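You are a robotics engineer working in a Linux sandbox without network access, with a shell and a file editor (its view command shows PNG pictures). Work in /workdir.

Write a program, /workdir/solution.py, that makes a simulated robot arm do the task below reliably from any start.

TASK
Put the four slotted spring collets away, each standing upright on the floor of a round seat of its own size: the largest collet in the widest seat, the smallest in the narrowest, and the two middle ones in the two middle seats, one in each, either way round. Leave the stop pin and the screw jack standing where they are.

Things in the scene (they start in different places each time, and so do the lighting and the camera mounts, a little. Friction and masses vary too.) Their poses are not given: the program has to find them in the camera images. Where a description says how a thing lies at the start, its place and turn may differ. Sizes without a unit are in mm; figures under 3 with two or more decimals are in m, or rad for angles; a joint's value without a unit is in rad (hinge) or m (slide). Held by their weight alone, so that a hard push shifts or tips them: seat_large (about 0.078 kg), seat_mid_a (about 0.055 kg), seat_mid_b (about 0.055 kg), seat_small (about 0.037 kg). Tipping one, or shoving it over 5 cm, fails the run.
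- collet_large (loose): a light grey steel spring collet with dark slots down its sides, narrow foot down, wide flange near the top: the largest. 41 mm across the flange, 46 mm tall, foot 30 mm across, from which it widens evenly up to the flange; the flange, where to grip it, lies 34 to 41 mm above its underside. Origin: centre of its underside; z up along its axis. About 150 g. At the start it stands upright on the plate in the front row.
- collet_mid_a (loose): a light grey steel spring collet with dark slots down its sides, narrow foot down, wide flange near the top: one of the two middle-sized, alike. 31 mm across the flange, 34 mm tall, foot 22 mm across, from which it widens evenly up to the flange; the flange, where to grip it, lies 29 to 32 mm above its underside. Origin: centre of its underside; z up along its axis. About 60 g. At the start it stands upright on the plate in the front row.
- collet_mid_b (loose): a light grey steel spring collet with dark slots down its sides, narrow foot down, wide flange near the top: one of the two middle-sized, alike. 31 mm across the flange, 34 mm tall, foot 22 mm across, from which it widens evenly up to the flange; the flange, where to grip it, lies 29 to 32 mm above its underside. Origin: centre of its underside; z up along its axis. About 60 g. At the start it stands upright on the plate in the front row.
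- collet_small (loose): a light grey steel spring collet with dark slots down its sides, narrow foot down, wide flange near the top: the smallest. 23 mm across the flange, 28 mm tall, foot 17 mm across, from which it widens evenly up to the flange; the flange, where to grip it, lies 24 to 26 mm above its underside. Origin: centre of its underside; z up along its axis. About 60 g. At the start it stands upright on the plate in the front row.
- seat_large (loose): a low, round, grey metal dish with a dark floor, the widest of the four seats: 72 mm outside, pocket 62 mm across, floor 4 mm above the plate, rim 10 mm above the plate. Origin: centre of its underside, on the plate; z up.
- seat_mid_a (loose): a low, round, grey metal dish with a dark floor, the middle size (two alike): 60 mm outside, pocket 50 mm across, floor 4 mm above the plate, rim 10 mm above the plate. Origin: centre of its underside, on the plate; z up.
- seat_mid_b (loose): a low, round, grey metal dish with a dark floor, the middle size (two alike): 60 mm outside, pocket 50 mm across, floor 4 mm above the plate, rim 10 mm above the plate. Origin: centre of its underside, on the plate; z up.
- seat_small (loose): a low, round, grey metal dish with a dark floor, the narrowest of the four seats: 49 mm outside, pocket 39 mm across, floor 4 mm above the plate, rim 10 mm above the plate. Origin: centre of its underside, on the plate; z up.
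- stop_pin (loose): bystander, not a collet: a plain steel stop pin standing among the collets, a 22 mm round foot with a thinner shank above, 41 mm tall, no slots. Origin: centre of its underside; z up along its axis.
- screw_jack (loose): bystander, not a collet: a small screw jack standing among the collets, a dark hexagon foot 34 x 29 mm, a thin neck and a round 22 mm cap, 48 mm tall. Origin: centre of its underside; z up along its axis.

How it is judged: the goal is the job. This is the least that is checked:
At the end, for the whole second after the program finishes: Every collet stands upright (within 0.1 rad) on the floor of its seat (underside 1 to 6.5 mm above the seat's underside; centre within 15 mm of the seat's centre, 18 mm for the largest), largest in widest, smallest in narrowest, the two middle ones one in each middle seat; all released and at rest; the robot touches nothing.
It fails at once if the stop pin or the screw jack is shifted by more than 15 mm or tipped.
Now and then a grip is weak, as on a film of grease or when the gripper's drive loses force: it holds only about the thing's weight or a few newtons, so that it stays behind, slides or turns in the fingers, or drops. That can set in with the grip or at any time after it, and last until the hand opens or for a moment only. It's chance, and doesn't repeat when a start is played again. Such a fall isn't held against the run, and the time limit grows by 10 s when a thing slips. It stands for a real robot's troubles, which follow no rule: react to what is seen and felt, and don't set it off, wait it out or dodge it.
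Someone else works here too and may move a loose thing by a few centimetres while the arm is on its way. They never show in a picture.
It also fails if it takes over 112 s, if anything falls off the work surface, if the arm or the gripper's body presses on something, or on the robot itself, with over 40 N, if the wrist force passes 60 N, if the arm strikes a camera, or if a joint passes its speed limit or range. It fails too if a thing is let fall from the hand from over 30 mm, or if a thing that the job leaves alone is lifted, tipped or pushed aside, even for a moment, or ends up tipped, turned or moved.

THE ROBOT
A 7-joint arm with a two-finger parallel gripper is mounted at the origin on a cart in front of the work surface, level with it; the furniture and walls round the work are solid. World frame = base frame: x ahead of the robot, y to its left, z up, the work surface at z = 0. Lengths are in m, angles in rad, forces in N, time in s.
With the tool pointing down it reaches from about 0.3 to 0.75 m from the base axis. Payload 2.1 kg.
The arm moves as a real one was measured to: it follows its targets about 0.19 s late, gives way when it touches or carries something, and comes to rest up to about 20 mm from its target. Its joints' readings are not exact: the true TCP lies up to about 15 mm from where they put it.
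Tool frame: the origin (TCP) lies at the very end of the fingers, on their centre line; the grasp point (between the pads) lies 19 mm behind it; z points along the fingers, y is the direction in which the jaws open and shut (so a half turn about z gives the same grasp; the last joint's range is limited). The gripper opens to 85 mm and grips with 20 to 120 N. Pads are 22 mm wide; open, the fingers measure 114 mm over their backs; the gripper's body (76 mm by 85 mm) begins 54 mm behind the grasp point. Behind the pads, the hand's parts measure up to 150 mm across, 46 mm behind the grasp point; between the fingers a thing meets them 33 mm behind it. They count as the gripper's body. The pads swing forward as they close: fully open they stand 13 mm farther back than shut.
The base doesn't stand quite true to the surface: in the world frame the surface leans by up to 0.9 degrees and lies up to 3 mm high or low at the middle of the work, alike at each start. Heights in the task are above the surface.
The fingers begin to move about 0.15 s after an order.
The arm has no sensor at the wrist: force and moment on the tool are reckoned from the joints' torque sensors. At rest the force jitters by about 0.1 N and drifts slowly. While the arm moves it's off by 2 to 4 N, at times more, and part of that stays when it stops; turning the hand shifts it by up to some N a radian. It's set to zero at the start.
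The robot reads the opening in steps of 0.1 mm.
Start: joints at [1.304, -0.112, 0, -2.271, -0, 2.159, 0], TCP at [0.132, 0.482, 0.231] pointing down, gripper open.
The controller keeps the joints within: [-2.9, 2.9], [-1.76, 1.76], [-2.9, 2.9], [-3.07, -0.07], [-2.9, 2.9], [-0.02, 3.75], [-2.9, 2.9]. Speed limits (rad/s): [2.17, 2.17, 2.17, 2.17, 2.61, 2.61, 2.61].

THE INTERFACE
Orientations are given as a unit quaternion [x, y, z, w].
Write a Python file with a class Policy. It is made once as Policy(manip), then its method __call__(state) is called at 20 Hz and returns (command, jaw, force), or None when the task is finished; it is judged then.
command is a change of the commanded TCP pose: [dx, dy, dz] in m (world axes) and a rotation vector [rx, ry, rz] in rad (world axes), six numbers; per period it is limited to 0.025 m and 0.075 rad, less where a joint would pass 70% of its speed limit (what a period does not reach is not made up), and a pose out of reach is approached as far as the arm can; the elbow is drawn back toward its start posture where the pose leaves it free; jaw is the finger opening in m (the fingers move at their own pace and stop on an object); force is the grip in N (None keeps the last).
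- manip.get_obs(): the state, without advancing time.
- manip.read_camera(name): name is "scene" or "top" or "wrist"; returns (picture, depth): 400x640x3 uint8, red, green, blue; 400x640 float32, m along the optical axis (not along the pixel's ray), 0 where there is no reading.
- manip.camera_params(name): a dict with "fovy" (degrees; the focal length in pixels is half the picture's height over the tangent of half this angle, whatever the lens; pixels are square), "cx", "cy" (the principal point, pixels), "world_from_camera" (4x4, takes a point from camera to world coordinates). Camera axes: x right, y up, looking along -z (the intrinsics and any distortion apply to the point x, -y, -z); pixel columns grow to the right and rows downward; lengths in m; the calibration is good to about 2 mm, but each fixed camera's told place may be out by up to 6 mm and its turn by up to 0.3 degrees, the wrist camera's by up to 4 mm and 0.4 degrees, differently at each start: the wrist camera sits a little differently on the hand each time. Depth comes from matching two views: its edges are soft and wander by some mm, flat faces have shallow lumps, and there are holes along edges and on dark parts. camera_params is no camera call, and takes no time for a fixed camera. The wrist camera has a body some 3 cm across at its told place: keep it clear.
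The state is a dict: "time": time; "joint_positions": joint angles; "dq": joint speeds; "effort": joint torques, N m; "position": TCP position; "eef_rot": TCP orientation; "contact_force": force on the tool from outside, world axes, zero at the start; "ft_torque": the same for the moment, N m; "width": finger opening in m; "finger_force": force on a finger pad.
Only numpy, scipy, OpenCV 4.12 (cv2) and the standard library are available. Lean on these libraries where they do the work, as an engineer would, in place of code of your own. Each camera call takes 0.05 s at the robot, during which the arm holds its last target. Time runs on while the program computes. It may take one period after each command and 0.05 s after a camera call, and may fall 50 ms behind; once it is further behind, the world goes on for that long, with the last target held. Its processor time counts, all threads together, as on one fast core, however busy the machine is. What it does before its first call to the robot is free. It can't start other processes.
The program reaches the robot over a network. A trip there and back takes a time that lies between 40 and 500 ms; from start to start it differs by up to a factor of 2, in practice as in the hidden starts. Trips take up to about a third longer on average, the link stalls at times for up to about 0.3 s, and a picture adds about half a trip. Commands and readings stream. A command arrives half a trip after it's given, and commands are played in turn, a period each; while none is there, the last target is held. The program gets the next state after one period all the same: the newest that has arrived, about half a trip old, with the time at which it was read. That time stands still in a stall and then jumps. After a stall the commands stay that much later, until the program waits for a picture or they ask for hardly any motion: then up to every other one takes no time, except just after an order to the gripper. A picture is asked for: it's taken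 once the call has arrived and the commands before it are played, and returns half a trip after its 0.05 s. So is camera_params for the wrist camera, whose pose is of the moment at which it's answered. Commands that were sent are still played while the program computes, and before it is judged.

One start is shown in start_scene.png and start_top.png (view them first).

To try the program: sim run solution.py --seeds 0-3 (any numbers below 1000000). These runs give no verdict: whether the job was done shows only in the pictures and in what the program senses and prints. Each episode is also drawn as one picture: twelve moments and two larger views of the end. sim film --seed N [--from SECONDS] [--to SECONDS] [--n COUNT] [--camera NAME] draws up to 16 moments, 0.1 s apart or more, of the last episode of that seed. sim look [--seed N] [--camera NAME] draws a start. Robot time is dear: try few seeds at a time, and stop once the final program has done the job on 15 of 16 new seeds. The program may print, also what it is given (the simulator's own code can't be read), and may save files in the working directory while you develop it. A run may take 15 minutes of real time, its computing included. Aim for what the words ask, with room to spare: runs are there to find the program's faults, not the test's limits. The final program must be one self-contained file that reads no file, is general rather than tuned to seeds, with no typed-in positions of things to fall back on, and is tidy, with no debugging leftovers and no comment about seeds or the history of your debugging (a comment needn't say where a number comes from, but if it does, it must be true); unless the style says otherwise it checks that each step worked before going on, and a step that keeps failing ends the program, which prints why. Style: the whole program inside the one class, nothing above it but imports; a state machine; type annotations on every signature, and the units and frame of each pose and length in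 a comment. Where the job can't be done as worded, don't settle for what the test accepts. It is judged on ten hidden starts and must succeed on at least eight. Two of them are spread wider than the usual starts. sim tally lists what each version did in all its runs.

```bash
cd /workdir; ls -la; sim --help; nproc; python3 -V
```

View /workdir/start_scene.png

View /workdir/start_top.png

```text
total 676
drwxr-xr-x  3 agent agent   4096 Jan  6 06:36 .
drwxr-xr-x 23 root  root    4096 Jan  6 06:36 ..
drwxr-xr-x  2 agent agent   4096 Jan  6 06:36 pics
-rw-r--r--  1 agent agent 395271 Jan  1  1970 start_scene.png
-rw-r--r--  1 agent agent 278656 Jan  1  1970 start_top.png
usage: sim [-h] {run,look,film,tally} ...

positional arguments:
  {run,look,film,tally}

options:
  -h, --help            show this help message and exit
4
Python 3.13.15
```

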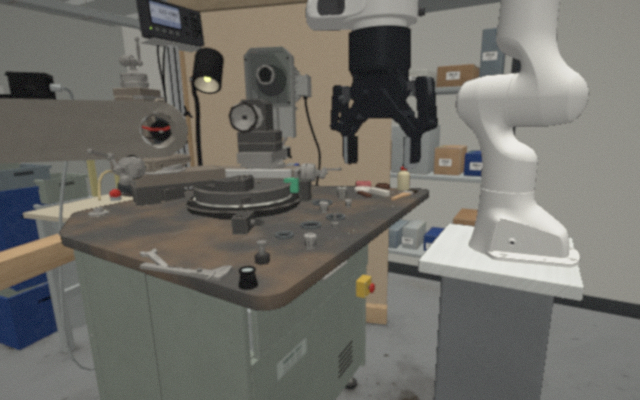

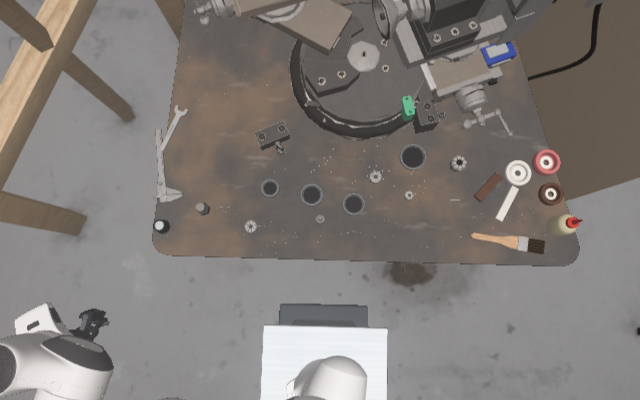

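```bash
cd /workdir; for c in run look film tally; do sim $c --help; done; ls pics; python3 -c "import cv2,scipy,numpy;print(cv2.__version__,scipy.__version__,numpy.__version__)"; pip list 2>/dev/null
```

```bash
cd /workdir; for s in 1 2 3 4; do sim look --seed $s --camera top; done; sim look --seed 1 --camera wrist
```

```text
usage: sim run [-h] [--seeds SEEDS] [--film] program

positional arguments:
  program

options:
  -h, --help     show this help message and exit
  --seeds SEEDS
  --film
usage: sim look [-h] [--seed SEED] [--camera CAMERA]

options:
  -h, --help       show this help message and exit
  --seed SEED
  --camera CAMERA
usage: sim film [-h] [--seed SEED] [--from START] [--to STOP] [--n N]
                [--camera CAMERA]

options:
  -h, --help       show this help message and exit
  --seed SEED
  --from START
  --to STOP
  --n N
  --camera CAMERA
usage: sim tally [-h] [program]

positional arguments:
  program

options:
  -h, --help  show this help message and exit
4.12.0 1.16.1 2.3.5
```

```text
picture: /workdir/pics/look_1.png
picture: /workdir/pics/look_2.png
picture: /workdir/pics/look_3.png
picture: /workdir/pics/look_4.png
picture: /workdir/pics/look_5.png
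```

```bash
cd /workdir; python3 -c "
import cv2,numpy as np
a=[cv2.imread(f'pics/look_{i}.png') for i in range(1,6)]
print([x.shape for x in a])
cv2.imwrite('m.png',np.vstack([np.hstack(a[:2]),np.hstack(a[2:4])]))"
```

View /workdir/m.png

View /workdir/pics/look_5.png

```text
[(400, 640, 3), (400, 640, 3), (400, 640, 3), (400, 640, 3), (400, 640, 3)]
```

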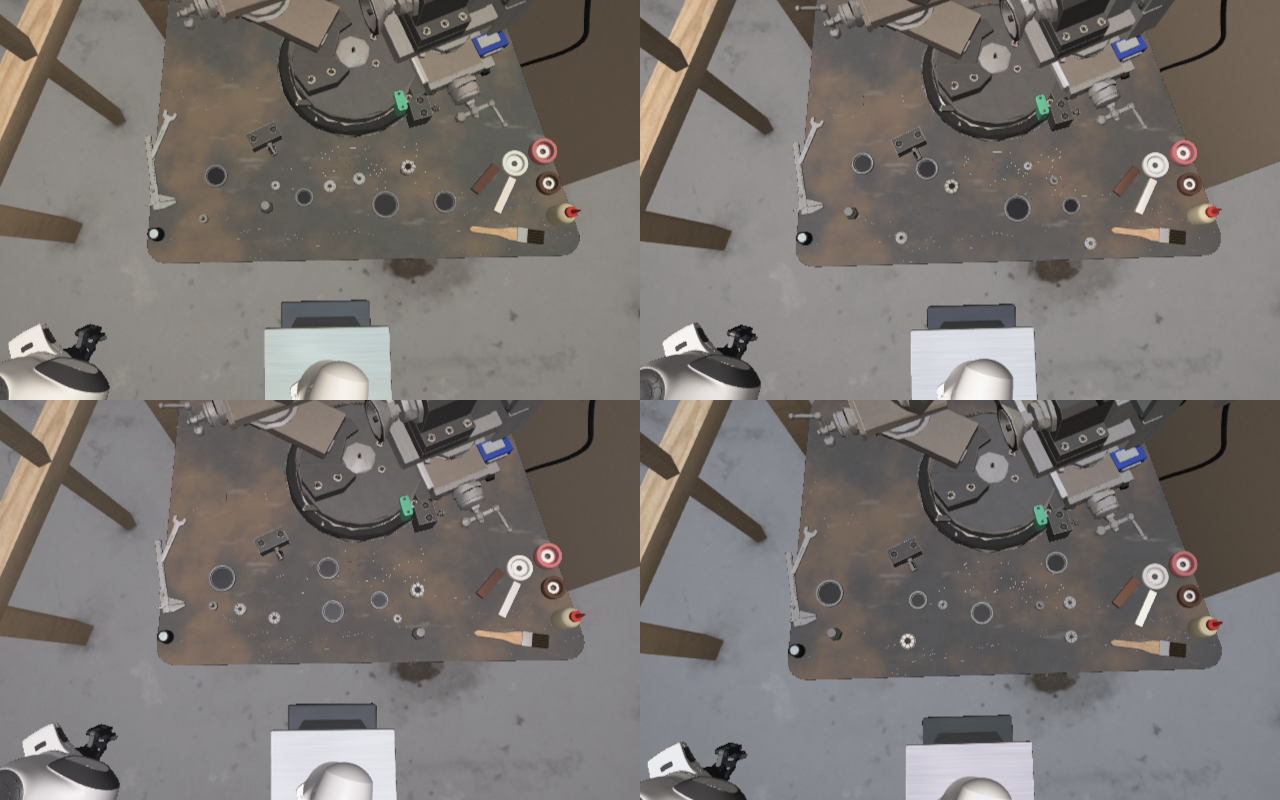

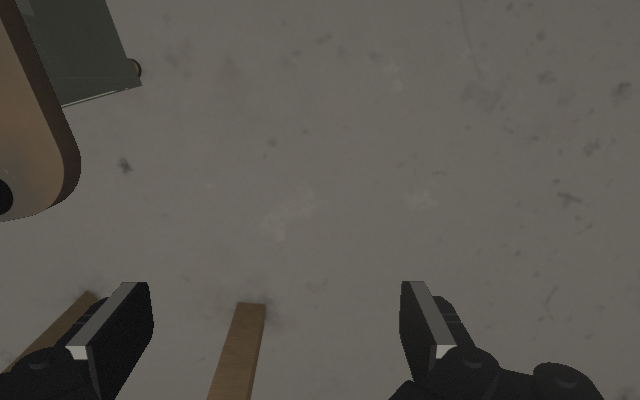

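```bash
cd /workdir; mkdir -p d; cat > p0.py <<'E'
import numpy as np, pickle, os, glob
class Policy:
    def __init__(s,m): s.m=m; s.n=0
    def __call__(s,st):
        s.n+=1
        if s.n==1:
            d={}
            print(st)
            for c in ['top','scene','wrist']:
                d[c]=(s.m.read_camera(c),s.m.camera_params(c)); print(c,d[c][1], s.m.get_obs()['time'])
            d['top2']=(s.m.read_camera('top'),s.m.camera_params('top'))
            d['st']=st
            pickle.dump(d,open('/workdir/d/s%d.pkl'%len(glob.glob('/workdir/d/s*.pkl')),'wb'))
        return None
E
sim run p0.py --seeds 0-1; ls d
```

```text
seed 0: ran (1.97 s)
  peaks (forces smoothed over 0.04 s; joint_speed as a share of its limit): {'wrist_N': 0.04, 'joint_speed': 0.0}
  printed:
    {'time': 0.0, 'joint_positions': array([ 1.30398976e+00, -1.06138125e-01,  1.95429828e-05, -2.27053130e+00,
           -2.33781223e-07,  2.15927383e+00,  1.93478634e-05]), 'dq': array([-7.27895054e-04, -1.64610441e-04, -7.44251581e-04, -4.82890108e-04,
           -7.20269466e-06,  1.21394433e-03,  2.92961847e-04]), 'effort': array([-2.00590922e-01, -2.69777076e+01, -2.92548530e-01,  2.28673307e+01,
            5.74939630e-01,  2.59136230e+00,  2.53621236e-02]), 'position': array([0.13170611, 0.48190546, 0.22871302]), 'eef_rot': array([ 0.79487227,  0.60677139, -0.0020339 ,  0.00155408]), 'contact_force': array([0., 0., 0.]), 'ft_torque': array([-0.00264227, -0.00170912, -0.00397439]), 'finger_force': 0.0, 'width': 0.085408}
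    top {'fovy': 42.73804393824834, 'cx': 326.3400329452848, 'cy': 196.98712105368054, 'world_from_camera': array([[ 0.00264758,  0.98805702, -0.15406592,  0.3062379 ],
           [-0.99997358,  0.0036589 ,  0.00628104,  0.02650139],
           [ 0.00676974,  0.15404522,  0.98804061,  1.33243521],
           [ 0.        ,  0.        ,  0.        ,  1.        ]])} 0.1083
    scene {'fovy': 55.393805772103335, 'cx': 319.7956912056394, 'cy': 207.3097266116386, 'world_from_camera': array([[-0.87124041,  0.09554598, -0.48146767, -0.06376005],
           [-0.4905956 , -0.20147768,  0.84777515,  0.93556822],
           [-0.01600348,  0.97482189,  0.22240994,  0.27715601],
           [ 0.        ,  0.        ,  0.        ,  1.        ]])} 0.2583
    wrist {'fovy': 50.40428656279327, 'cx': 315.6010546081742, 'cy': 199.53737241285918, 'world_from_camera': array([[-9.64732895e-01, -2.51616698e-01, -7.73270837e-02,
             9.90043522e-02],
           [ 2.63230259e-01, -9.21584694e-01, -2.85291924e-01,
             4.11378610e-01],
           [ 5.20755103e-04, -2.95585332e-01,  9.55316199e-01,
             3.72698157e-01],
           [ 0.00000000e+00,  0.00000000e+00,  0.00000000e+00,
             1.00000000e+00]])} 0.5
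seed 1: ran (1.95 s)
  peaks (forces smoothed over 0.04 s; joint_speed as a share of its limit): {'wrist_N': 0.04, 'joint_speed': 0.0}
  printed:
    {'time': 0.0, 'joint_positions': array([ 1.30400215e+00, -1.06126770e-01,  2.26323210e-06, -2.27054363e+00,
            3.26640250e-06,  2.15930660e+00, -5.14300282e-06]), 'dq': array([-6.15535312e-04,  1.20743073e-04,  7.21699478e-04,  1.81824614e-04,
            8.92476650e-05,  6.30709555e-04,  5.13095062e-04]), 'effort': array([-1.97186703e-01, -2.69523770e+01, -2.80371177e-01,  2.28974840e+01,
            5.97503826e-01,  2.60109104e+00,  2.49655142e-02]), 'position': array([0.13170834, 0.48190771, 0.22870462]), 'eef_rot': array([ 0.7948669 ,  0.60677845, -0.00203175,  0.00154941]), 'contact_force': array([0., 0., 0.]), 'ft_torque': array([ 0.00392196, -0.00897328,  0.00265483]), 'finger_force': 0.0, 'width': 0.085408}
    top {'fovy': 42.73804393824834, 'cx': 326.3400329452848, 'cy': 196.98712105368054, 'world_from_camera': array([[-0.01909063,  0.99136462, -0.12973715,  0.30597916],
           [-0.9997793 , -0.01779032,  0.01117431,  0.01579029],
           [ 0.00876975,  0.12992184,  0.99148545,  1.32800256],
           [ 0.        ,  0.        ,  0.        ,  1.        ]])} 0.1083
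    scene {'fovy': 55.393805772103335, 'cx': 319.7956912056394, 'cy': 207.3097266116386, 'world_from_camera': array([[-0.85465349,  0.12273749, -0.50448283, -0.04756883],
           [-0.51918059, -0.19388797,  0.83238151,  0.95396485],
           [ 0.00435127,  0.97331545,  0.22942995,  0.27961362],
           [ 0.        ,  0.        ,  0.        ,  1.        ]])} 0.2667
    wrist {'fovy': 50.40428656279327, 'cx': 315.6010546081742, 'cy': 199.53737241285918, 'world_from_camera': array([[-9.64732921e-01, -2.51616642e-01, -7.73269481e-02,
             9.90003824e-02],
           [ 2.63230165e-01, -9.21584729e-01, -2.85291899e-01,
             4.11380423e-01],
           [ 5.20854933e-04, -2.95585272e-01,  9.55316218e-01,
             3.72692010e-01],
           [ 0.00000000e+00,  0.00000000e+00,  0.00000000e+00,
             1.00000000e+00]])} 0.475
2 run
s0.pkl
s1.pkl
```

```bash
cd /workdir; cat > u.py <<'E'
import numpy as np,cv2,pickle
from scipy.spatial.transform import Rotation as R
np.set_printoptions(precision=4,suppress=True,linewidth=160)
def cloud(dep,p):
    f=200/np.tan(np.radians(p['fovy'])/2)
    v,u=np.mgrid[:400,:640]
    P=np.stack([(u-p['cx'])/f*dep,-(v-p['cy'])/f*dep,-dep],-1)
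    T=p['world_from_camera']
    return P@T[:3,:3].T+T[:3,3]
def cm(z,lo,hi,bad=None):
    im=cv2.applyColorMap(np.clip((z-lo)/(hi-lo)*255,0,255).astype(np.uint8),cv2.COLORMAP_TURBO)
    if bad is not None: im[bad]=0
    return im
E
python3 -c "
from u import *
d=pickle.load(open('d/s0.pkl','rb'))
(im,dep),p=d['top']
W=cloud(dep,p)
a=im[:,:,::-1];b=cm(W[...,2],-.015,.06,dep==0)
c=lambda x:cv2.resize(x[100:280,140:590],None,fx=3,fy=3,interpolation=cv2.INTER_NEAREST)
cv2.imwrite('m.png',np.vstack([c(a),c(b)]))
cv2.imwrite('m2.png',cv2.resize(cm(W[...,2],-.02,.5,dep==0),None,fx=2,fy=2))
for uv in [(160,250),(570,255),(200,140),(480,140),(400,110),(350,130),(270,135),(320,250),(470,100)]: print(uv,W[uv[1],uv[0]])
st=d['st'];T=np.eye(4);T[:3,:3]=R.from_quat(st['eef_rot']).as_matrix();T[:3,3]=st['position']
print(T,np.linalg.inv(T)@d['wrist'][1]['world_from_camera'])
"
```

View /workdir/m.png

View /workdir/m2.png

```text
(160, 250) [ 0.3501  0.4363 -0.0131]
(570, 255) [0.306  0.0158 1.328 ]
(200, 140) [ 0.6412  0.336  -0.012 ]
(480, 140) [ 0.6262 -0.4125 -0.0024]
(400, 110) [ 0.6888 -0.1891  0.0745]
(350, 130) [ 0.6527 -0.0643  0.0228]
(270, 135) [0.6401 0.1442 0.0333]
(320, 250) [ 0.3421  0.0199 -0.0076]
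(470, 100) [ 0.7063 -0.3629  0.0924]
[[ 0.2636  0.9646 -0.0013  0.1317]
 [ 0.9646 -0.2636 -0.0049  0.4819]
 [-0.0051 -0.     -1.      0.2287]
 [ 0.      0.      0.      1.    ]] [[-0.0004 -0.9538 -0.3005 -0.0774]
 [-1.      0.0002  0.0006 -0.013 ]
 [-0.0005  0.3005 -0.9538 -0.1436]
 [ 0.      0.      0.      1.    ]]
```

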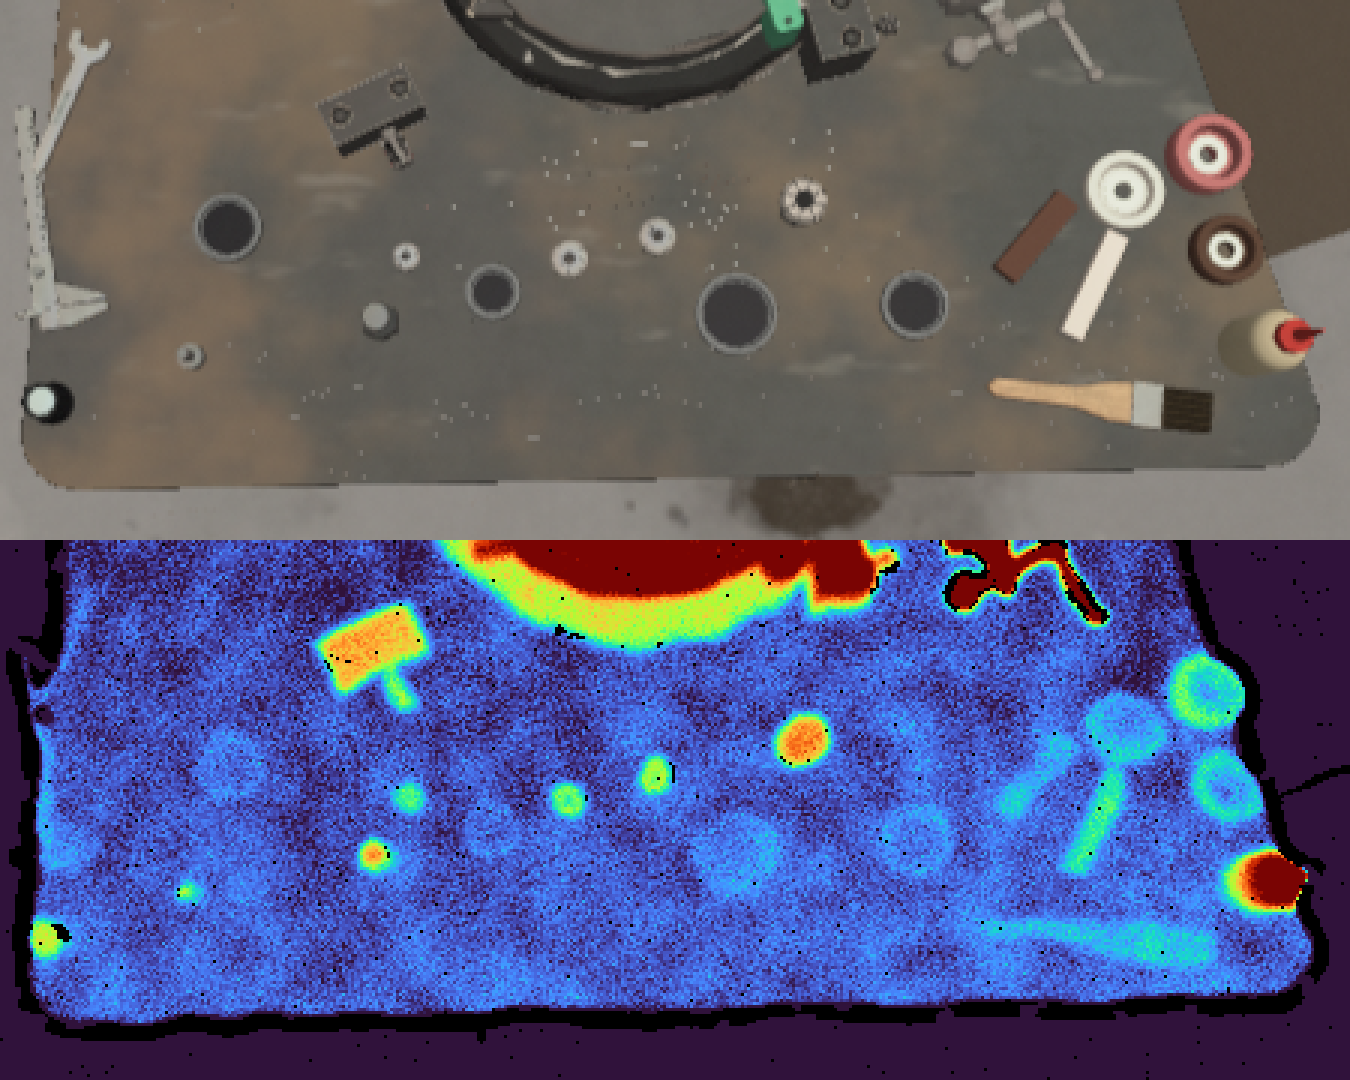

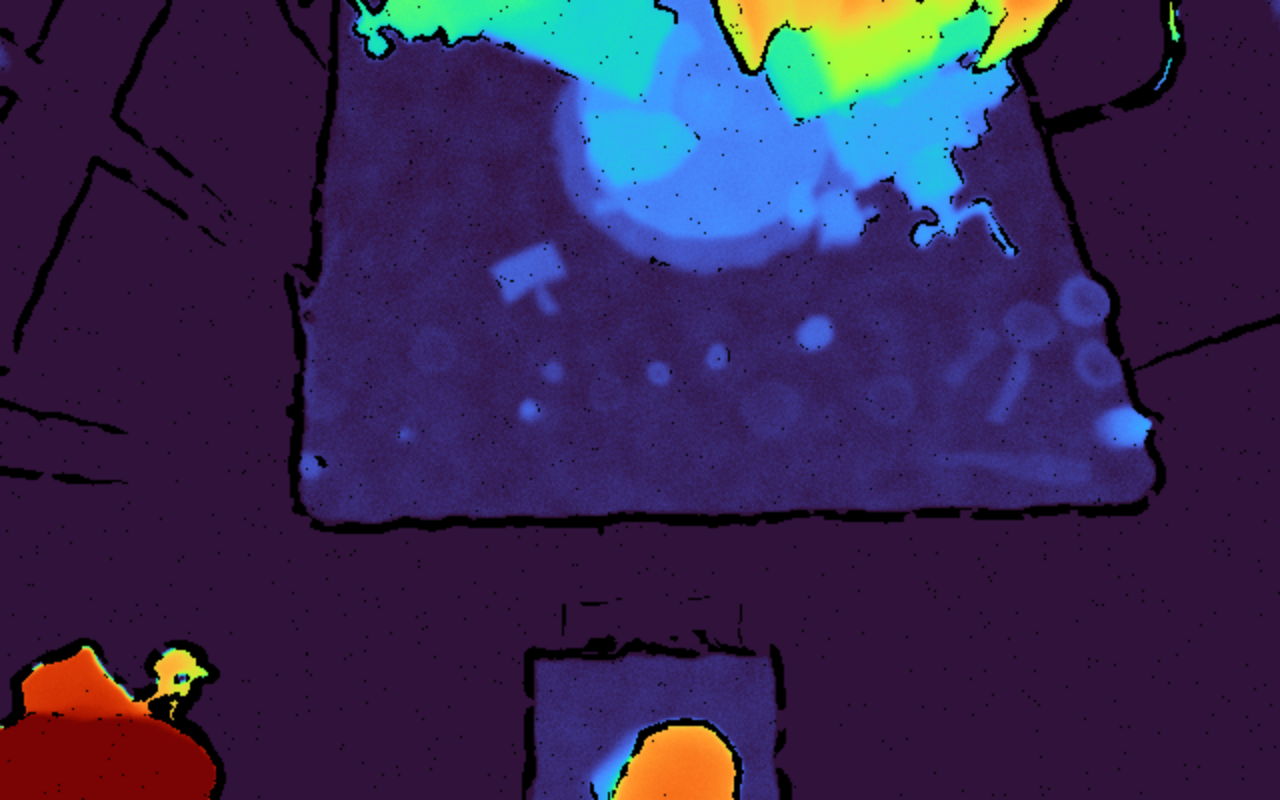

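```bash
cd /workdir; python3 -c "
from u import *
d=pickle.load(open('d/s1.pkl','rb'))
(im,dep),p=d['top']
W=cloud(dep,p)
for uv in [(203,218),(266,207),(275,185),(304,197),(329,186),(359,178),(408,166),(385,204),(444,202),(215,175)]: print(uv,W[uv[1],uv[0]])
d=pickle.load(open('d/s0.pkl','rb'))
(im,dep),p=d['top']
W=cloud(dep,p)
for uv in [(203,218),(266,207),(275,185),(304,197),(329,186),(359,178),(408,166),(385,204),(444,202),(215,175)]: print(uv,W[uv[1],uv[0]])
"
cat > p1.py <<'E'
import numpy as np, pickle
from scipy.spatial.transform import Rotation as R
class Policy:
    def __init__(s,m): s.m=m; s.g=s.run(); s.log=[]; s.pics=[]; s.jaw=.085
    def __call__(s,st):
        s.st=st
        try: c=next(s.g)
        except StopIteration:
            pickle.dump((s.log,s.pics),open('/workdir/d/e1.pkl','wb')); return None
        s.log.append((st,s.p.copy(),s.r.as_quat(),s.jaw))
        return c,s.jaw,40.
    def move(s,p,yaw,v=.25):
        p=np.array(p,float); r=R.from_euler('z',yaw)*R.from_quat([1,0,0,0])
        d=p-s.p; w=(r*s.r.inv()).as_rotvec()
        n=int(max(1.5*np.linalg.norm(d)/v,1.5*np.linalg.norm(w)/1.0,.5)*20)
        f=lambda t:t*t*(3-2*t)
        for i in range(n):
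            k=f((i+1)/n)-f(i/n); s.p=s.p+d*k; s.r=R.from_rotvec(w*k)*s.r
            yield np.r_[d*k,w*k]
    def wait(s,t):
        for i in range(int(t*20)): yield np.zeros(6)
    def pic(s):
        a=s.m.read_camera('wrist'); st=s.m.get_obs(); s.pics.append((a,s.m.camera_params('wrist'),st))
    def run(s):
        s.p=s.st['position'].copy(); s.r=R.from_quat(s.st['eef_rot'])
        s.pic()
        yield from s.move([.43,.3,.2],0,.35)
        yield from s.wait(1.2); s.pic()
        for xy in [(.46,.15),(.43,.32),(.51,.0),(.56,-.21),(.46,-.15)]:
            yield from s.move([*xy,.12],0)
            yield from s.wait(1.2); s.pic()
            yield from s.move([*xy,.07],0,.1)
            yield from s.wait(1.2); s.pic()
        for j in [.06,.045,.03,.0]:
            s.jaw=j; yield from s.wait(1.2); s.pic()
        for k in range(3):
            yield from s.move(s.p+[.002,0,0],0); yield from s.wait(.7)
        for k in range(3):
            yield from s.move(s.p+[0,.002,0],0); yield from s.wait(.7)
        for k in range(3):
            yield from s.move(s.p+[0,0,.002],0); yield from s.wait(.7)
E
sim run p1.py --seeds 0
```

```text
(203, 218) [ 0.4576  0.3416 -0.0038]
(266, 207) [ 0.487   0.1767 -0.0018]
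(275, 185) [ 0.5461  0.1542 -0.0029]
(304, 197) [ 0.5144  0.0771 -0.0042]
(329, 186) [ 0.5435  0.0111 -0.0004]
(359, 178) [ 0.5659 -0.0687 -0.0027]
(408, 166) [ 0.5995 -0.2003 -0.0047]
(385, 204) [ 0.4961 -0.1368 -0.0016]
(444, 202) [ 0.5015 -0.2919  0.0021]
(215, 175) [0.5719 0.3134 0.0003]
(203, 218) [0.4291 0.3193 0.0143]
(266, 207) [0.453  0.1558 0.0281]
(275, 185) [0.5118 0.1338 0.0137]
(304, 197) [ 0.4814  0.0595 -0.0048]
(329, 186) [ 0.5071 -0.0065  0.0109]
(359, 178) [ 0.5252 -0.0846  0.0205]
(408, 166) [ 0.5513 -0.2101  0.0379]
(385, 204) [ 0.4588 -0.1528 -0.0031]
(444, 202) [ 0.4616 -0.3088 -0.0054]
(215, 175) [ 0.5434  0.2926 -0.0004]
seed 0: ran (45.79 s, 0.08 s of it while the program computed)
  peaks (forces smoothed over 0.04 s; joint_speed as a share of its limit): {'wrist_N': 1.36, 'joint_speed': 0.33}
seed 0 drawn, picture: /workdir/pics/film_3_0.png
1 run
```

```bash
cd /workdir; cat > a1.py <<'E'
from u import *
log,pics=pickle.load(open('d/e1.pkl','rb'))
for i,(st,p,q,j) in enumerate(log):
    if i%4==0 and (i<200 or i>560): print(i,round(st['time'],2),p,((st['position']-p)*1000).round(1),((R.from_quat(st['eef_rot'])*R.from_quat(q).inv()).as_rotvec()*1000).round(0),st['contact_force'].round(1),st['width'],round(st['finger_force'],1))
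rows=[]
for (im,dep),p,st in pics:
    W=cloud(dep,p)
    T=np.eye(4);T[:3,:3]=R.from_quat(st['eef_rot']).as_matrix();T[:3,3]=st['position']
    print(st['time'],(np.linalg.inv(T)@p['world_from_camera'])[:3,3], dep[dep>0].min())
    rows.append(np.hstack([im[:,:,::-1],cm(W[...,2],-.015,.06,dep==0)]))
cv2.imwrite('m.png',np.vstack([rows[i] for i in (1,2,3,5)]))
cv2.imwrite('m2.png',np.vstack([rows[i] for i in (7,9,11,14)]))
E
python3 a1.py
```

View /workdir/m.png

View /workdir/m2.png

```text
0 0.0 [0.1323 0.4816 0.2287] [-0.6  0.4  0.1] [-0.  0.  3.] [0. 0. 0.] 0.085408 0.0
4 0.38 [0.1452 0.4737 0.2274] [-13.4   8.2   1.3] [-0.  0. 59.] [-0.  -0.3  0. ] 0.085408 0.0
8 0.57 [0.172  0.4573 0.2248] [-37.4  23.6   3.7] [ -1.   1. 169.] [-1.3  1.1 -2.2] 0.085 0.0
12 0.78 [0.209  0.4347 0.2213] [-56.4  37.3   3.8] [ -7.   7. 256.] [-2.7  3.3  0. ] 0.085 0.0
16 0.97 [0.2523 0.4083 0.2171] [-68.   47.1   2.7] [-12.  16. 317.] [-0.1  1.8 -0.6] 0.085 0.0
20 1.18 [0.298  0.3805 0.2127] [-70.9  50.    2.7] [ -9.  22. 336.] [ 0.8  1.7 -1. ] 0.085 0.0
24 1.38 [0.3423 0.3535 0.2084] [-70.2  48.4   3.7] [ -5.  22. 336.] [ 2.8  1.7 -3.3] 0.085 0.0
28 1.57 [0.3812 0.3297 0.2047] [-67.4  42.6   6.5] [  2.  19. 317.] [ 2.  -1.1 -0. ] 0.085 0.0
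32 1.77 [0.411  0.3116 0.2018] [-59.   30.5   5.9] [  9.  14. 262.] [ 3.7 -2.7 -1.4] 0.085 0.0
36 1.98 [0.4277 0.3014 0.2002] [-41.2  15.6   3. ] [  6.  10. 175.] [ 5.1 -2.9 -1.9] 0.085 0.0
40 2.18 [0.43 0.3  0.2 ] [-18.3   1.7   0.4] [-1.  6. 78.] [ 4.4 -3.9 -0.8] 0.085 0.0
44 2.38 [0.43 0.3  0.2 ] [-6.5 -4.5 -1.5] [-5.  4. 32.] [ 3.1 -5.3 -2.7] 0.085 0.0
48 2.58 [0.43 0.3  0.2 ] [-4.7 -4.7 -1.9] [-6.  3. 23.] [ 4.  -5.3 -1.8] 0.085 0.0
52 2.78 [0.43 0.3  0.2 ] [-5.1 -3.7 -1.7] [-6.  3. 22.] [ 4.4 -5.2 -2.4] 0.085 0.0
56 2.98 [0.43 0.3  0.2 ] [-5.  -3.8 -1.7] [-6.  2. 22.] [ 4.6 -5.2 -2.1] 0.085 0.0
60 3.18 [0.43 0.3  0.2 ] [-4.9 -4.  -1.7] [-7.  2. 22.] [ 5.2 -5.3 -2.4] 0.085 0.0
64 3.61 [0.4308 0.2958 0.1978] [-5.7  0.2  0.6] [-7.  2. 22.] [ 4.8 -5.1 -2.5] 0.085 0.0
68 3.82 [0.4365 0.2676 0.1827] [-11.   27.9  15.6] [-7.  2. 20.] [ 5.1 -5.3 -1.8] 0.085 0.0
72 4.02 [0.445 0.225 0.16 ] [-13.7  59.5  33.1] [-8.  3. -2.] [ 3.1 -0.8  0.5] 0.085 0.0
76 4.22 [0.4535 0.1824 0.1373] [-12.7  67.9  35.9] [ -9.   5. -15.] [ 6.  -3.4 -0.2] 0.085 0.0
80 4.42 [0.4592 0.1542 0.1222] [-8.4 48.8 26.3] [-10.   6. -19.] [ 4.  -3.5 -1.6] 0.085 0.0
84 4.62 [0.46 0.15 0.12] [-2.9 14.2  9. ] [-13.   7. -19.] [ 1.7 -5.3 -1. ] 0.085 0.0
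88 4.82 [0.46 0.15 0.12] [-1.  -1.3  0.6] [-15.   7. -19.] [ 3.8 -5.5 -1.6] 0.085 0.0
92 5.01 [0.46 0.15 0.12] [-0.9 -0.8  0.4] [-15.   6. -16.] [ 3.  -5.2 -2.1] 0.085 0.0
96 5.21 [0.46 0.15 0.12] [-1.2  0.4  0.4] [-14.   6. -14.] [ 2.8 -6.2 -0.8] 0.085 0.0
100 5.41 [0.46 0.15 0.12] [-1.2  0.3  0.3] [-14.   6. -14.] [ 3.  -5.9 -0.8] 0.085 0.0
104 5.62 [0.46 0.15 0.12] [-1.1  0.2  0.3] [-14.   6. -15.] [ 2.9 -6.2 -0.8] 0.085 0.0
108 6.02 [0.46   0.15   0.1176] [-1.2  0.3  2.7] [-13.   6. -15.] [ 3.2 -6.  -1.1] 0.085 0.0
112 6.22 [0.46   0.15   0.1024] [-1.   0.3 17.9] [-13.   6. -15.] [ 3.8 -6.4 -1.1] 0.085 0.0
116 6.42 [0.46  0.15  0.083] [-0.7  0.3 32. ] [-12.   1. -14.] [ 3.3 -5.7  0.5] 0.085 0.0
120 6.62 [0.46   0.15   0.0706] [-1.5 -0.5 25.8] [-15.  -0. -14.] [ 3.3 -4.7  0.5] 0.085 0.0
124 6.82 [0.46 0.15 0.07] [-1.9 -0.8  8. ] [-18.   2. -13.] [ 2.4 -4.7 -1.7] 0.085 0.0
128 7.03 [0.46 0.15 0.07] [-2.3 -1.2 -0.8] [-20.   5. -13.] [ 3.1 -5.2 -1.6] 0.085 0.0
132 7.22 [0.46 0.15 0.07] [-2.  -1.  -0.9] [-19.   4. -13.] [ 3.  -4.3 -0.5] 0.085 0.0
136 7.42 [0.46 0.15 0.07] [-2.  -0.9 -0.9] [-18.   4. -13.] [ 3.3 -4.9 -1. ] 0.085 0.0
140 7.62 [0.46 0.15 0.07] [-2.1 -0.7 -1. ] [-17.   5. -13.] [ 4.1 -4.5 -1.2] 0.085 0.0
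144 7.82 [0.46 0.15 0.07] [-2.1 -0.6 -1. ] [-16.   5. -14.] [ 4.5 -4.3 -1.1] 0.085 0.0
148 8.24 [0.4583 0.1594 0.0728] [-0.5 -9.8 -3.9] [-15.   5. -14.] [ 4.8 -4.3 -0.8] 0.085 0.0
152 8.44 [0.4522 0.1941 0.083 ] [  4.9 -42.5 -14.1] [-14.   6. -10.] [ 4.2 -5.5 -0.5] 0.085 0.0
156 8.64 [0.4439 0.2411 0.0968] [ 11.1 -71.5 -25.5] [-8.  1. 11.] [ 3.5 -6.4 -0.2] 0.085 0.0
160 8.84 [0.4359 0.2863 0.1101] [ 14.9 -73.1 -28.8] [  4. -12.  15.] [ 4.2 -5.5 -0.5] 0.085 0.0
164 9.03 [0.4308 0.3157 0.1187] [ 10.  -52.5 -22.6] [ 12. -13.  17.] [ 4.  -6.9 -1.4] 0.085 0.0
168 9.23 [0.43 0.32 0.12] [  1.  -16.4  -8.1] [ 18. -13.  17.] [ 2.9 -4.7 -0.7] 0.085 0.0
172 9.44 [0.43 0.32 0.12] [-2.7  0.8 -0.1] [ 21. -14.  17.] [ 2.8 -4.6 -1.8] 0.085 0.0
176 9.63 [0.43 0.32 0.12] [-2.7  1.1 -1. ] [ 20. -12.  16.] [ 3.5 -5.9 -1.8] 0.085 0.0
180 9.83 [0.43 0.32 0.12] [-2.9  1.  -2.1] [ 19. -10.  16.] [ 4.  -7.4 -0.9] 0.085 0.0
184 10.04 [0.43 0.32 0.12] [-2.6  0.9 -2. ] [ 19. -10.  16.] [ 3.2 -7.4 -0.6] 0.085 0.0
188 10.24 [0.43 0.32 0.12] [-2.2  0.4 -1.9] [ 19. -10.  14.] [ 4.2 -6.8 -0.4] 0.085 0.0
192 10.7 [0.43   0.32   0.1172] [-1.8 -0.2  0.8] [ 18. -11.  13.] [ 4.3 -6.1 -0.2] 0.085 0.0
196 10.89 [0.43   0.32   0.1003] [-1.9 -0.2 17.5] [ 18. -11.  14.] [ 4.  -5.9  0.5] 0.085 0.0
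564 31.47 [ 0.46 -0.15  0.07] [-2.3  1.  -1. ] [15.  6. 11.] [ 3.6 -6.  -1.1] 0.030056 0.0
568 31.66 [ 0.46 -0.15  0.07] [-2.3  1.  -1. ] [15.  6. 11.] [ 3.6 -6.2 -1.1] 0.030056 0.0
572 32.22 [ 0.46 -0.15  0.07] [-2.3  1.1 -1. ] [15.  6. 11.] [ 3.9 -6.2 -1. ] 0.030056 0.0
576 32.42 [ 0.46 -0.15  0.07] [-2.3  1.1 -1. ] [15.  6. 11.] [ 3.8 -6.1 -1. ] 0.026384 0.0
580 32.62 [ 0.46 -0.15  0.07] [-2.3  1.1 -1. ] [15.  6. 11.] [ 3.7 -6.4 -1.2] 0.000136 0.0
584 32.83 [ 0.46 -0.15  0.07] [-2.3  1.1 -1. ] [15.  6. 11.] [ 3.6 -6.5 -0.8] 0.0 0.0
588 33.02 [ 0.46 -0.15  0.07] [-2.3  1.1 -1. ] [15.  6. 11.] [ 3.5 -6.3 -0.8] 0.0 0.0
592 33.22 [ 0.46 -0.15  0.07] [-2.3  1.1 -1. ] [15.  6. 11.] [ 3.5 -6.4 -0.5] 0.0 0.0
596 33.63 [ 0.4602 -0.15    0.07  ] [-2.5  1.1 -1. ] [15.  6. 11.] [ 3.5 -6.3 -0.8] 0.0 0.0
600 33.83 [ 0.4613 -0.15    0.07  ] [-3.6  1.2 -1. ] [15.  6. 11.] [ 3.6 -6.3 -0.7] 0.0 0.0
604 34.03 [ 0.462 -0.15   0.07 ] [-4.2  1.3 -1. ] [15.  6. 11.] [ 3.2 -6.6 -0.7] 0.0 0.0
608 34.23 [ 0.462 -0.15   0.07 ] [-4.   1.6 -1. ] [15.  5. 11.] [ 3.3 -6.5 -0.7] 0.0 0.0
612 34.43 [ 0.462 -0.15   0.07 ] [-4.   1.7 -1. ] [15.  5. 11.] [ 3.7 -6.5 -0.6] 0.0 0.0
616 34.62 [ 0.462 -0.15   0.07 ] [-4.   1.7 -0.9] [15.  5. 11.] [ 3.7 -6.5 -0.5] 0.0 0.0
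620 34.83 [ 0.4622 -0.15    0.07  ] [-4.2  1.7 -1. ] [15.  5. 11.] [ 3.8 -6.6 -0.4] 0.0 0.0
624 35.02 [ 0.4633 -0.15    0.07  ] [-5.3  1.7 -0.9] [15.  5. 11.] [ 3.9 -6.5 -0.6] 0.0 0.0
628 35.23 [ 0.464 -0.15   0.07 ] [-5.8  1.8 -0.9] [15.  5. 11.] [ 3.8 -6.5 -0.6] 0.0 0.0
632 35.43 [ 0.464 -0.15   0.07 ] [-5.7  2.  -0.9] [15.  5. 11.] [ 3.7 -7.  -0.9] 0.0 0.0
636 35.62 [ 0.464 -0.15   0.07 ] [-5.6  2.1 -0.9] [15.  5. 11.] [ 3.6 -7.3 -0.7] 0.0 0.0
640 35.83 [ 0.464 -0.15   0.07 ] [-5.6  2.1 -0.9] [15.  5. 11.] [ 3.4 -7.2 -0.9] 0.0 0.0
644 36.03 [ 0.4642 -0.15    0.07  ] [-5.8  2.1 -0.9] [15.  5. 11.] [ 3.4 -7.2 -0.8] 0.0 0.0
648 36.23 [ 0.4653 -0.15    0.07  ] [-6.9  2.1 -0.9] [15.  5. 11.] [ 3.6 -7.1 -0.7] 0.0 0.0
652 36.43 [ 0.466 -0.15   0.07 ] [-7.5  2.2 -0.8] [15.  4. 11.] [ 2.9 -7.1 -1.2] 0.0 0.0
656 36.63 [ 0.466 -0.15   0.07 ] [-6.7  2.2 -0.4] [15.  3. 11.] [ 2.4 -6.  -0.6] 0.0 0.0
660 36.83 [ 0.466 -0.15   0.07 ] [-6.4  2.2 -0.2] [15.  3. 11.] [ 2.4 -6.1 -0.6] 0.0 0.0
664 37.03 [ 0.466 -0.15   0.07 ] [-6.4  2.2 -0.2] [15.  3. 11.] [ 2.5 -6.1 -0.9] 0.0 0.0
668 37.23 [ 0.466  -0.1498  0.07  ] [-6.4  2.  -0.2] [15.  3. 11.] [ 2.4 -6.1 -0.5] 0.0 0.0
672 37.42 [ 0.466  -0.1487  0.07  ] [-6.4  0.9 -0.2] [15.  3. 11.] [ 2.6 -6.3 -0.5] 0.0 0.0
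676 37.62 [ 0.466 -0.148  0.07 ] [-6.3  0.6 -0.2] [15.  3. 11.] [ 2.8 -7.  -1. ] 0.0 0.0
680 37.83 [ 0.466 -0.148  0.07 ] [-6.   1.5 -0.2] [15.  3. 11.] [ 2.6 -6.7  0. ] 0.0 0.0
684 38.03 [ 0.466 -0.148  0.07 ] [-5.9  1.7 -0.2] [15.  3. 11.] [ 2.5 -6.6 -0.2] 0.0 0.0
688 38.23 [ 0.466 -0.148  0.07 ] [-5.9  1.7 -0.2] [15.  3. 11.] [ 2.6 -6.9 -0.1] 0.0 0.0
692 38.42 [ 0.466  -0.1478  0.07  ] [-5.9  1.5 -0.2] [15.  3. 11.] [ 2.8 -6.7 -0. ] 0.0 0.0
696 38.63 [ 0.466  -0.1467  0.07  ] [-5.9  0.4 -0.2] [15.  3. 11.] [ 2.6 -6.7 -0.3] 0.0 0.0
700 38.83 [ 0.466 -0.146  0.07 ] [-5.8  0.1 -0.2] [15.  3. 10.] [ 2.9 -7.1 -0.4] 0.0 0.0
704 39.03 [ 0.466 -0.146  0.07 ] [-5.6  0.8 -0.2] [15.  3. 10.] [ 3.5 -5.9 -0.4] 0.0 0.0
708 39.23 [ 0.466 -0.146  0.07 ] [-5.5  1.1 -0.2] [16.  3. 10.] [ 3.  -4.9 -0.3] 0.0 0.0
712 39.43 [ 0.466 -0.146  0.07 ] [-5.5  1.1 -0.2] [16.  3. 10.] [ 3.3 -5.1 -0.2] 0.0 0.0
716 39.63 [ 0.466  -0.1458  0.07  ] [-5.5  0.9 -0.2] [16.  3. 10.] [ 3.2 -4.8 -0.1] 0.0 0.0
720 39.83 [ 0.466  -0.1447  0.07  ] [-5.5 -0.2 -0.2] [16.  3. 10.] [ 3.3 -4.7 -0.2] 0.0 0.0
724 40.03 [ 0.466 -0.144  0.07 ] [-5.4 -0.6 -0.2] [16.  3. 10.] [ 3.6 -4.7 -0.8] 0.0 0.0
728 40.23 [ 0.466 -0.144  0.07 ] [-5.1  0.2 -0.2] [16.  3. 10.] [ 3.6 -5.3 -1.1] 0.0 0.0
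732 40.43 [ 0.466 -0.144  0.07 ] [-5.1  0.4 -0.2] [16.  3. 10.] [ 3.4 -5.1 -0.7] 0.0 0.0
736 40.63 [ 0.466 -0.144  0.07 ] [-5.1  0.4 -0.2] [16.  3. 10.] [ 3.3 -4.9 -0.6] 0.0 0.0
740 40.83 [ 0.466  -0.144   0.0702] [-5.1  0.4 -0.4] [16.  2. 10.] [ 3.4 -4.8 -0.8] 0.0 0.0
744 41.03 [ 0.466  -0.144   0.0713] [-5.1  0.4 -1.5] [16.  3. 10.] [ 3.2 -4.7 -0.6] 0.0 0.0
748 41.23 [ 0.466 -0.144  0.072] [-5.1  0.4 -2.2] [16.  3. 10.] [ 3.3 -4.9 -0.7] 0.0 0.0
752 41.43 [ 0.466 -0.144  0.072] [-5.1  0.4 -2.2] [16.  3. 10.] [ 3.4 -4.7 -0.8] 0.0 0.0
756 41.63 [ 0.466 -0.144  0.072] [-5.1  0.4 -2.2] [16.  3. 10.] [ 3.4 -4.6 -0.8] 0.0 0.0
760 41.83 [ 0.466 -0.144  0.072] [-5.1  0.4 -2.2] [16.  3. 10.] [ 3.4 -4.7 -0.6] 0.0 0.0
764 42.03 [ 0.466  -0.144   0.0722] [-5.1  0.4 -2.4] [16.  3. 10.] [ 3.3 -4.7 -0.7] 0.0 0.0
768 42.23 [ 0.466  -0.144   0.0733] [-5.1  0.4 -3.5] [16.  3. 10.] [ 3.4 -4.7 -0.6] 0.0 0.0
772 42.43 [ 0.466 -0.144  0.074] [-5.1  0.4 -4.2] [16.  3. 10.] [ 3.5 -4.8 -0.7] 0.0 0.0
776 42.63 [ 0.466 -0.144  0.074] [-4.8  0.3 -4. ] [16.  2. 10.] [ 3.4 -4.9 -0.5] 0.0 0.0
780 42.83 [ 0.466 -0.144  0.074] [-4.5  0.2 -3.8] [15.  2. 10.] [ 4.1 -4.7 -0.6] 0.0 0.0
784 43.03 [ 0.466 -0.144  0.074] [-4.5  0.2 -3.8] [15.  2. 10.] [ 4.  -4.6 -0.4] 0.0 0.0
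788 43.23 [ 0.466  -0.144   0.0742] [-4.5  0.2 -4.1] [15.  2. 10.] [ 4.  -4.6 -0.5] 0.0 0.0
792 43.43 [ 0.466  -0.144   0.0753] [-4.5  0.2 -5.1] [15.  2. 10.] [ 4.  -4.4 -0.6] 0.0 0.0
796 43.63 [ 0.466 -0.144  0.076] [-4.2  0.1 -5.6] [15.  1. 10.] [ 3.5 -4.7 -0.5] 0.0 0.0
800 43.83 [ 0.466 -0.144  0.076] [-3.7 -0.1 -5.2] [15.  0. 10.] [ 3.4 -4.2 -0.5] 0.0 0.0
804 44.02 [ 0.466 -0.144  0.076] [-3.5 -0.1 -5.1] [15. -0. 10.] [ 3.8 -4.8 -0.7] 0.0 0.0
808 44.23 [ 0.466 -0.144  0.076] [-3.5 -0.1 -5.1] [15. -0. 10.] [ 3.6 -4.9 -0.8] 0.0 0.0
0.1083 [-0.0774 -0.0129 -0.1436] 0.08101842
3.5083 [-0.0774 -0.0129 -0.1436] 0.08070334
5.9167 [-0.0774 -0.0129 -0.1436] 0.0805463
8.0833 [-0.0774 -0.013  -0.1436] 0.081143886
10.575 [-0.0774 -0.013  -0.1436] 0.08095168
12.7 [-0.0774 -0.013  -0.1436] 0.08087097
16.1167 [-0.0774 -0.013  -0.1436] 0.08089837
18.2917 [-0.0774 -0.013  -0.1436] 0.080566525
21.0083 [-0.0774 -0.013  -0.1436] 0.08093067
23.3083 [-0.0774 -0.013  -0.1436] 0.08055885
25.475 [-0.0774 -0.013  -0.1436] 0.08059065
27.6417 [-0.0774 -0.013  -0.1436] 0.0809008
29.0333 [-0.0774 -0.013  -0.1436] 0.08064748
30.5417 [-0.0774 -0.013  -0.1436] 0.0805527
32.1083 [-0.0774 -0.013  -0.1436] 0.08097443
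33.5167 [-0.0774 -0.013  -0.1436] 0.08051458
```

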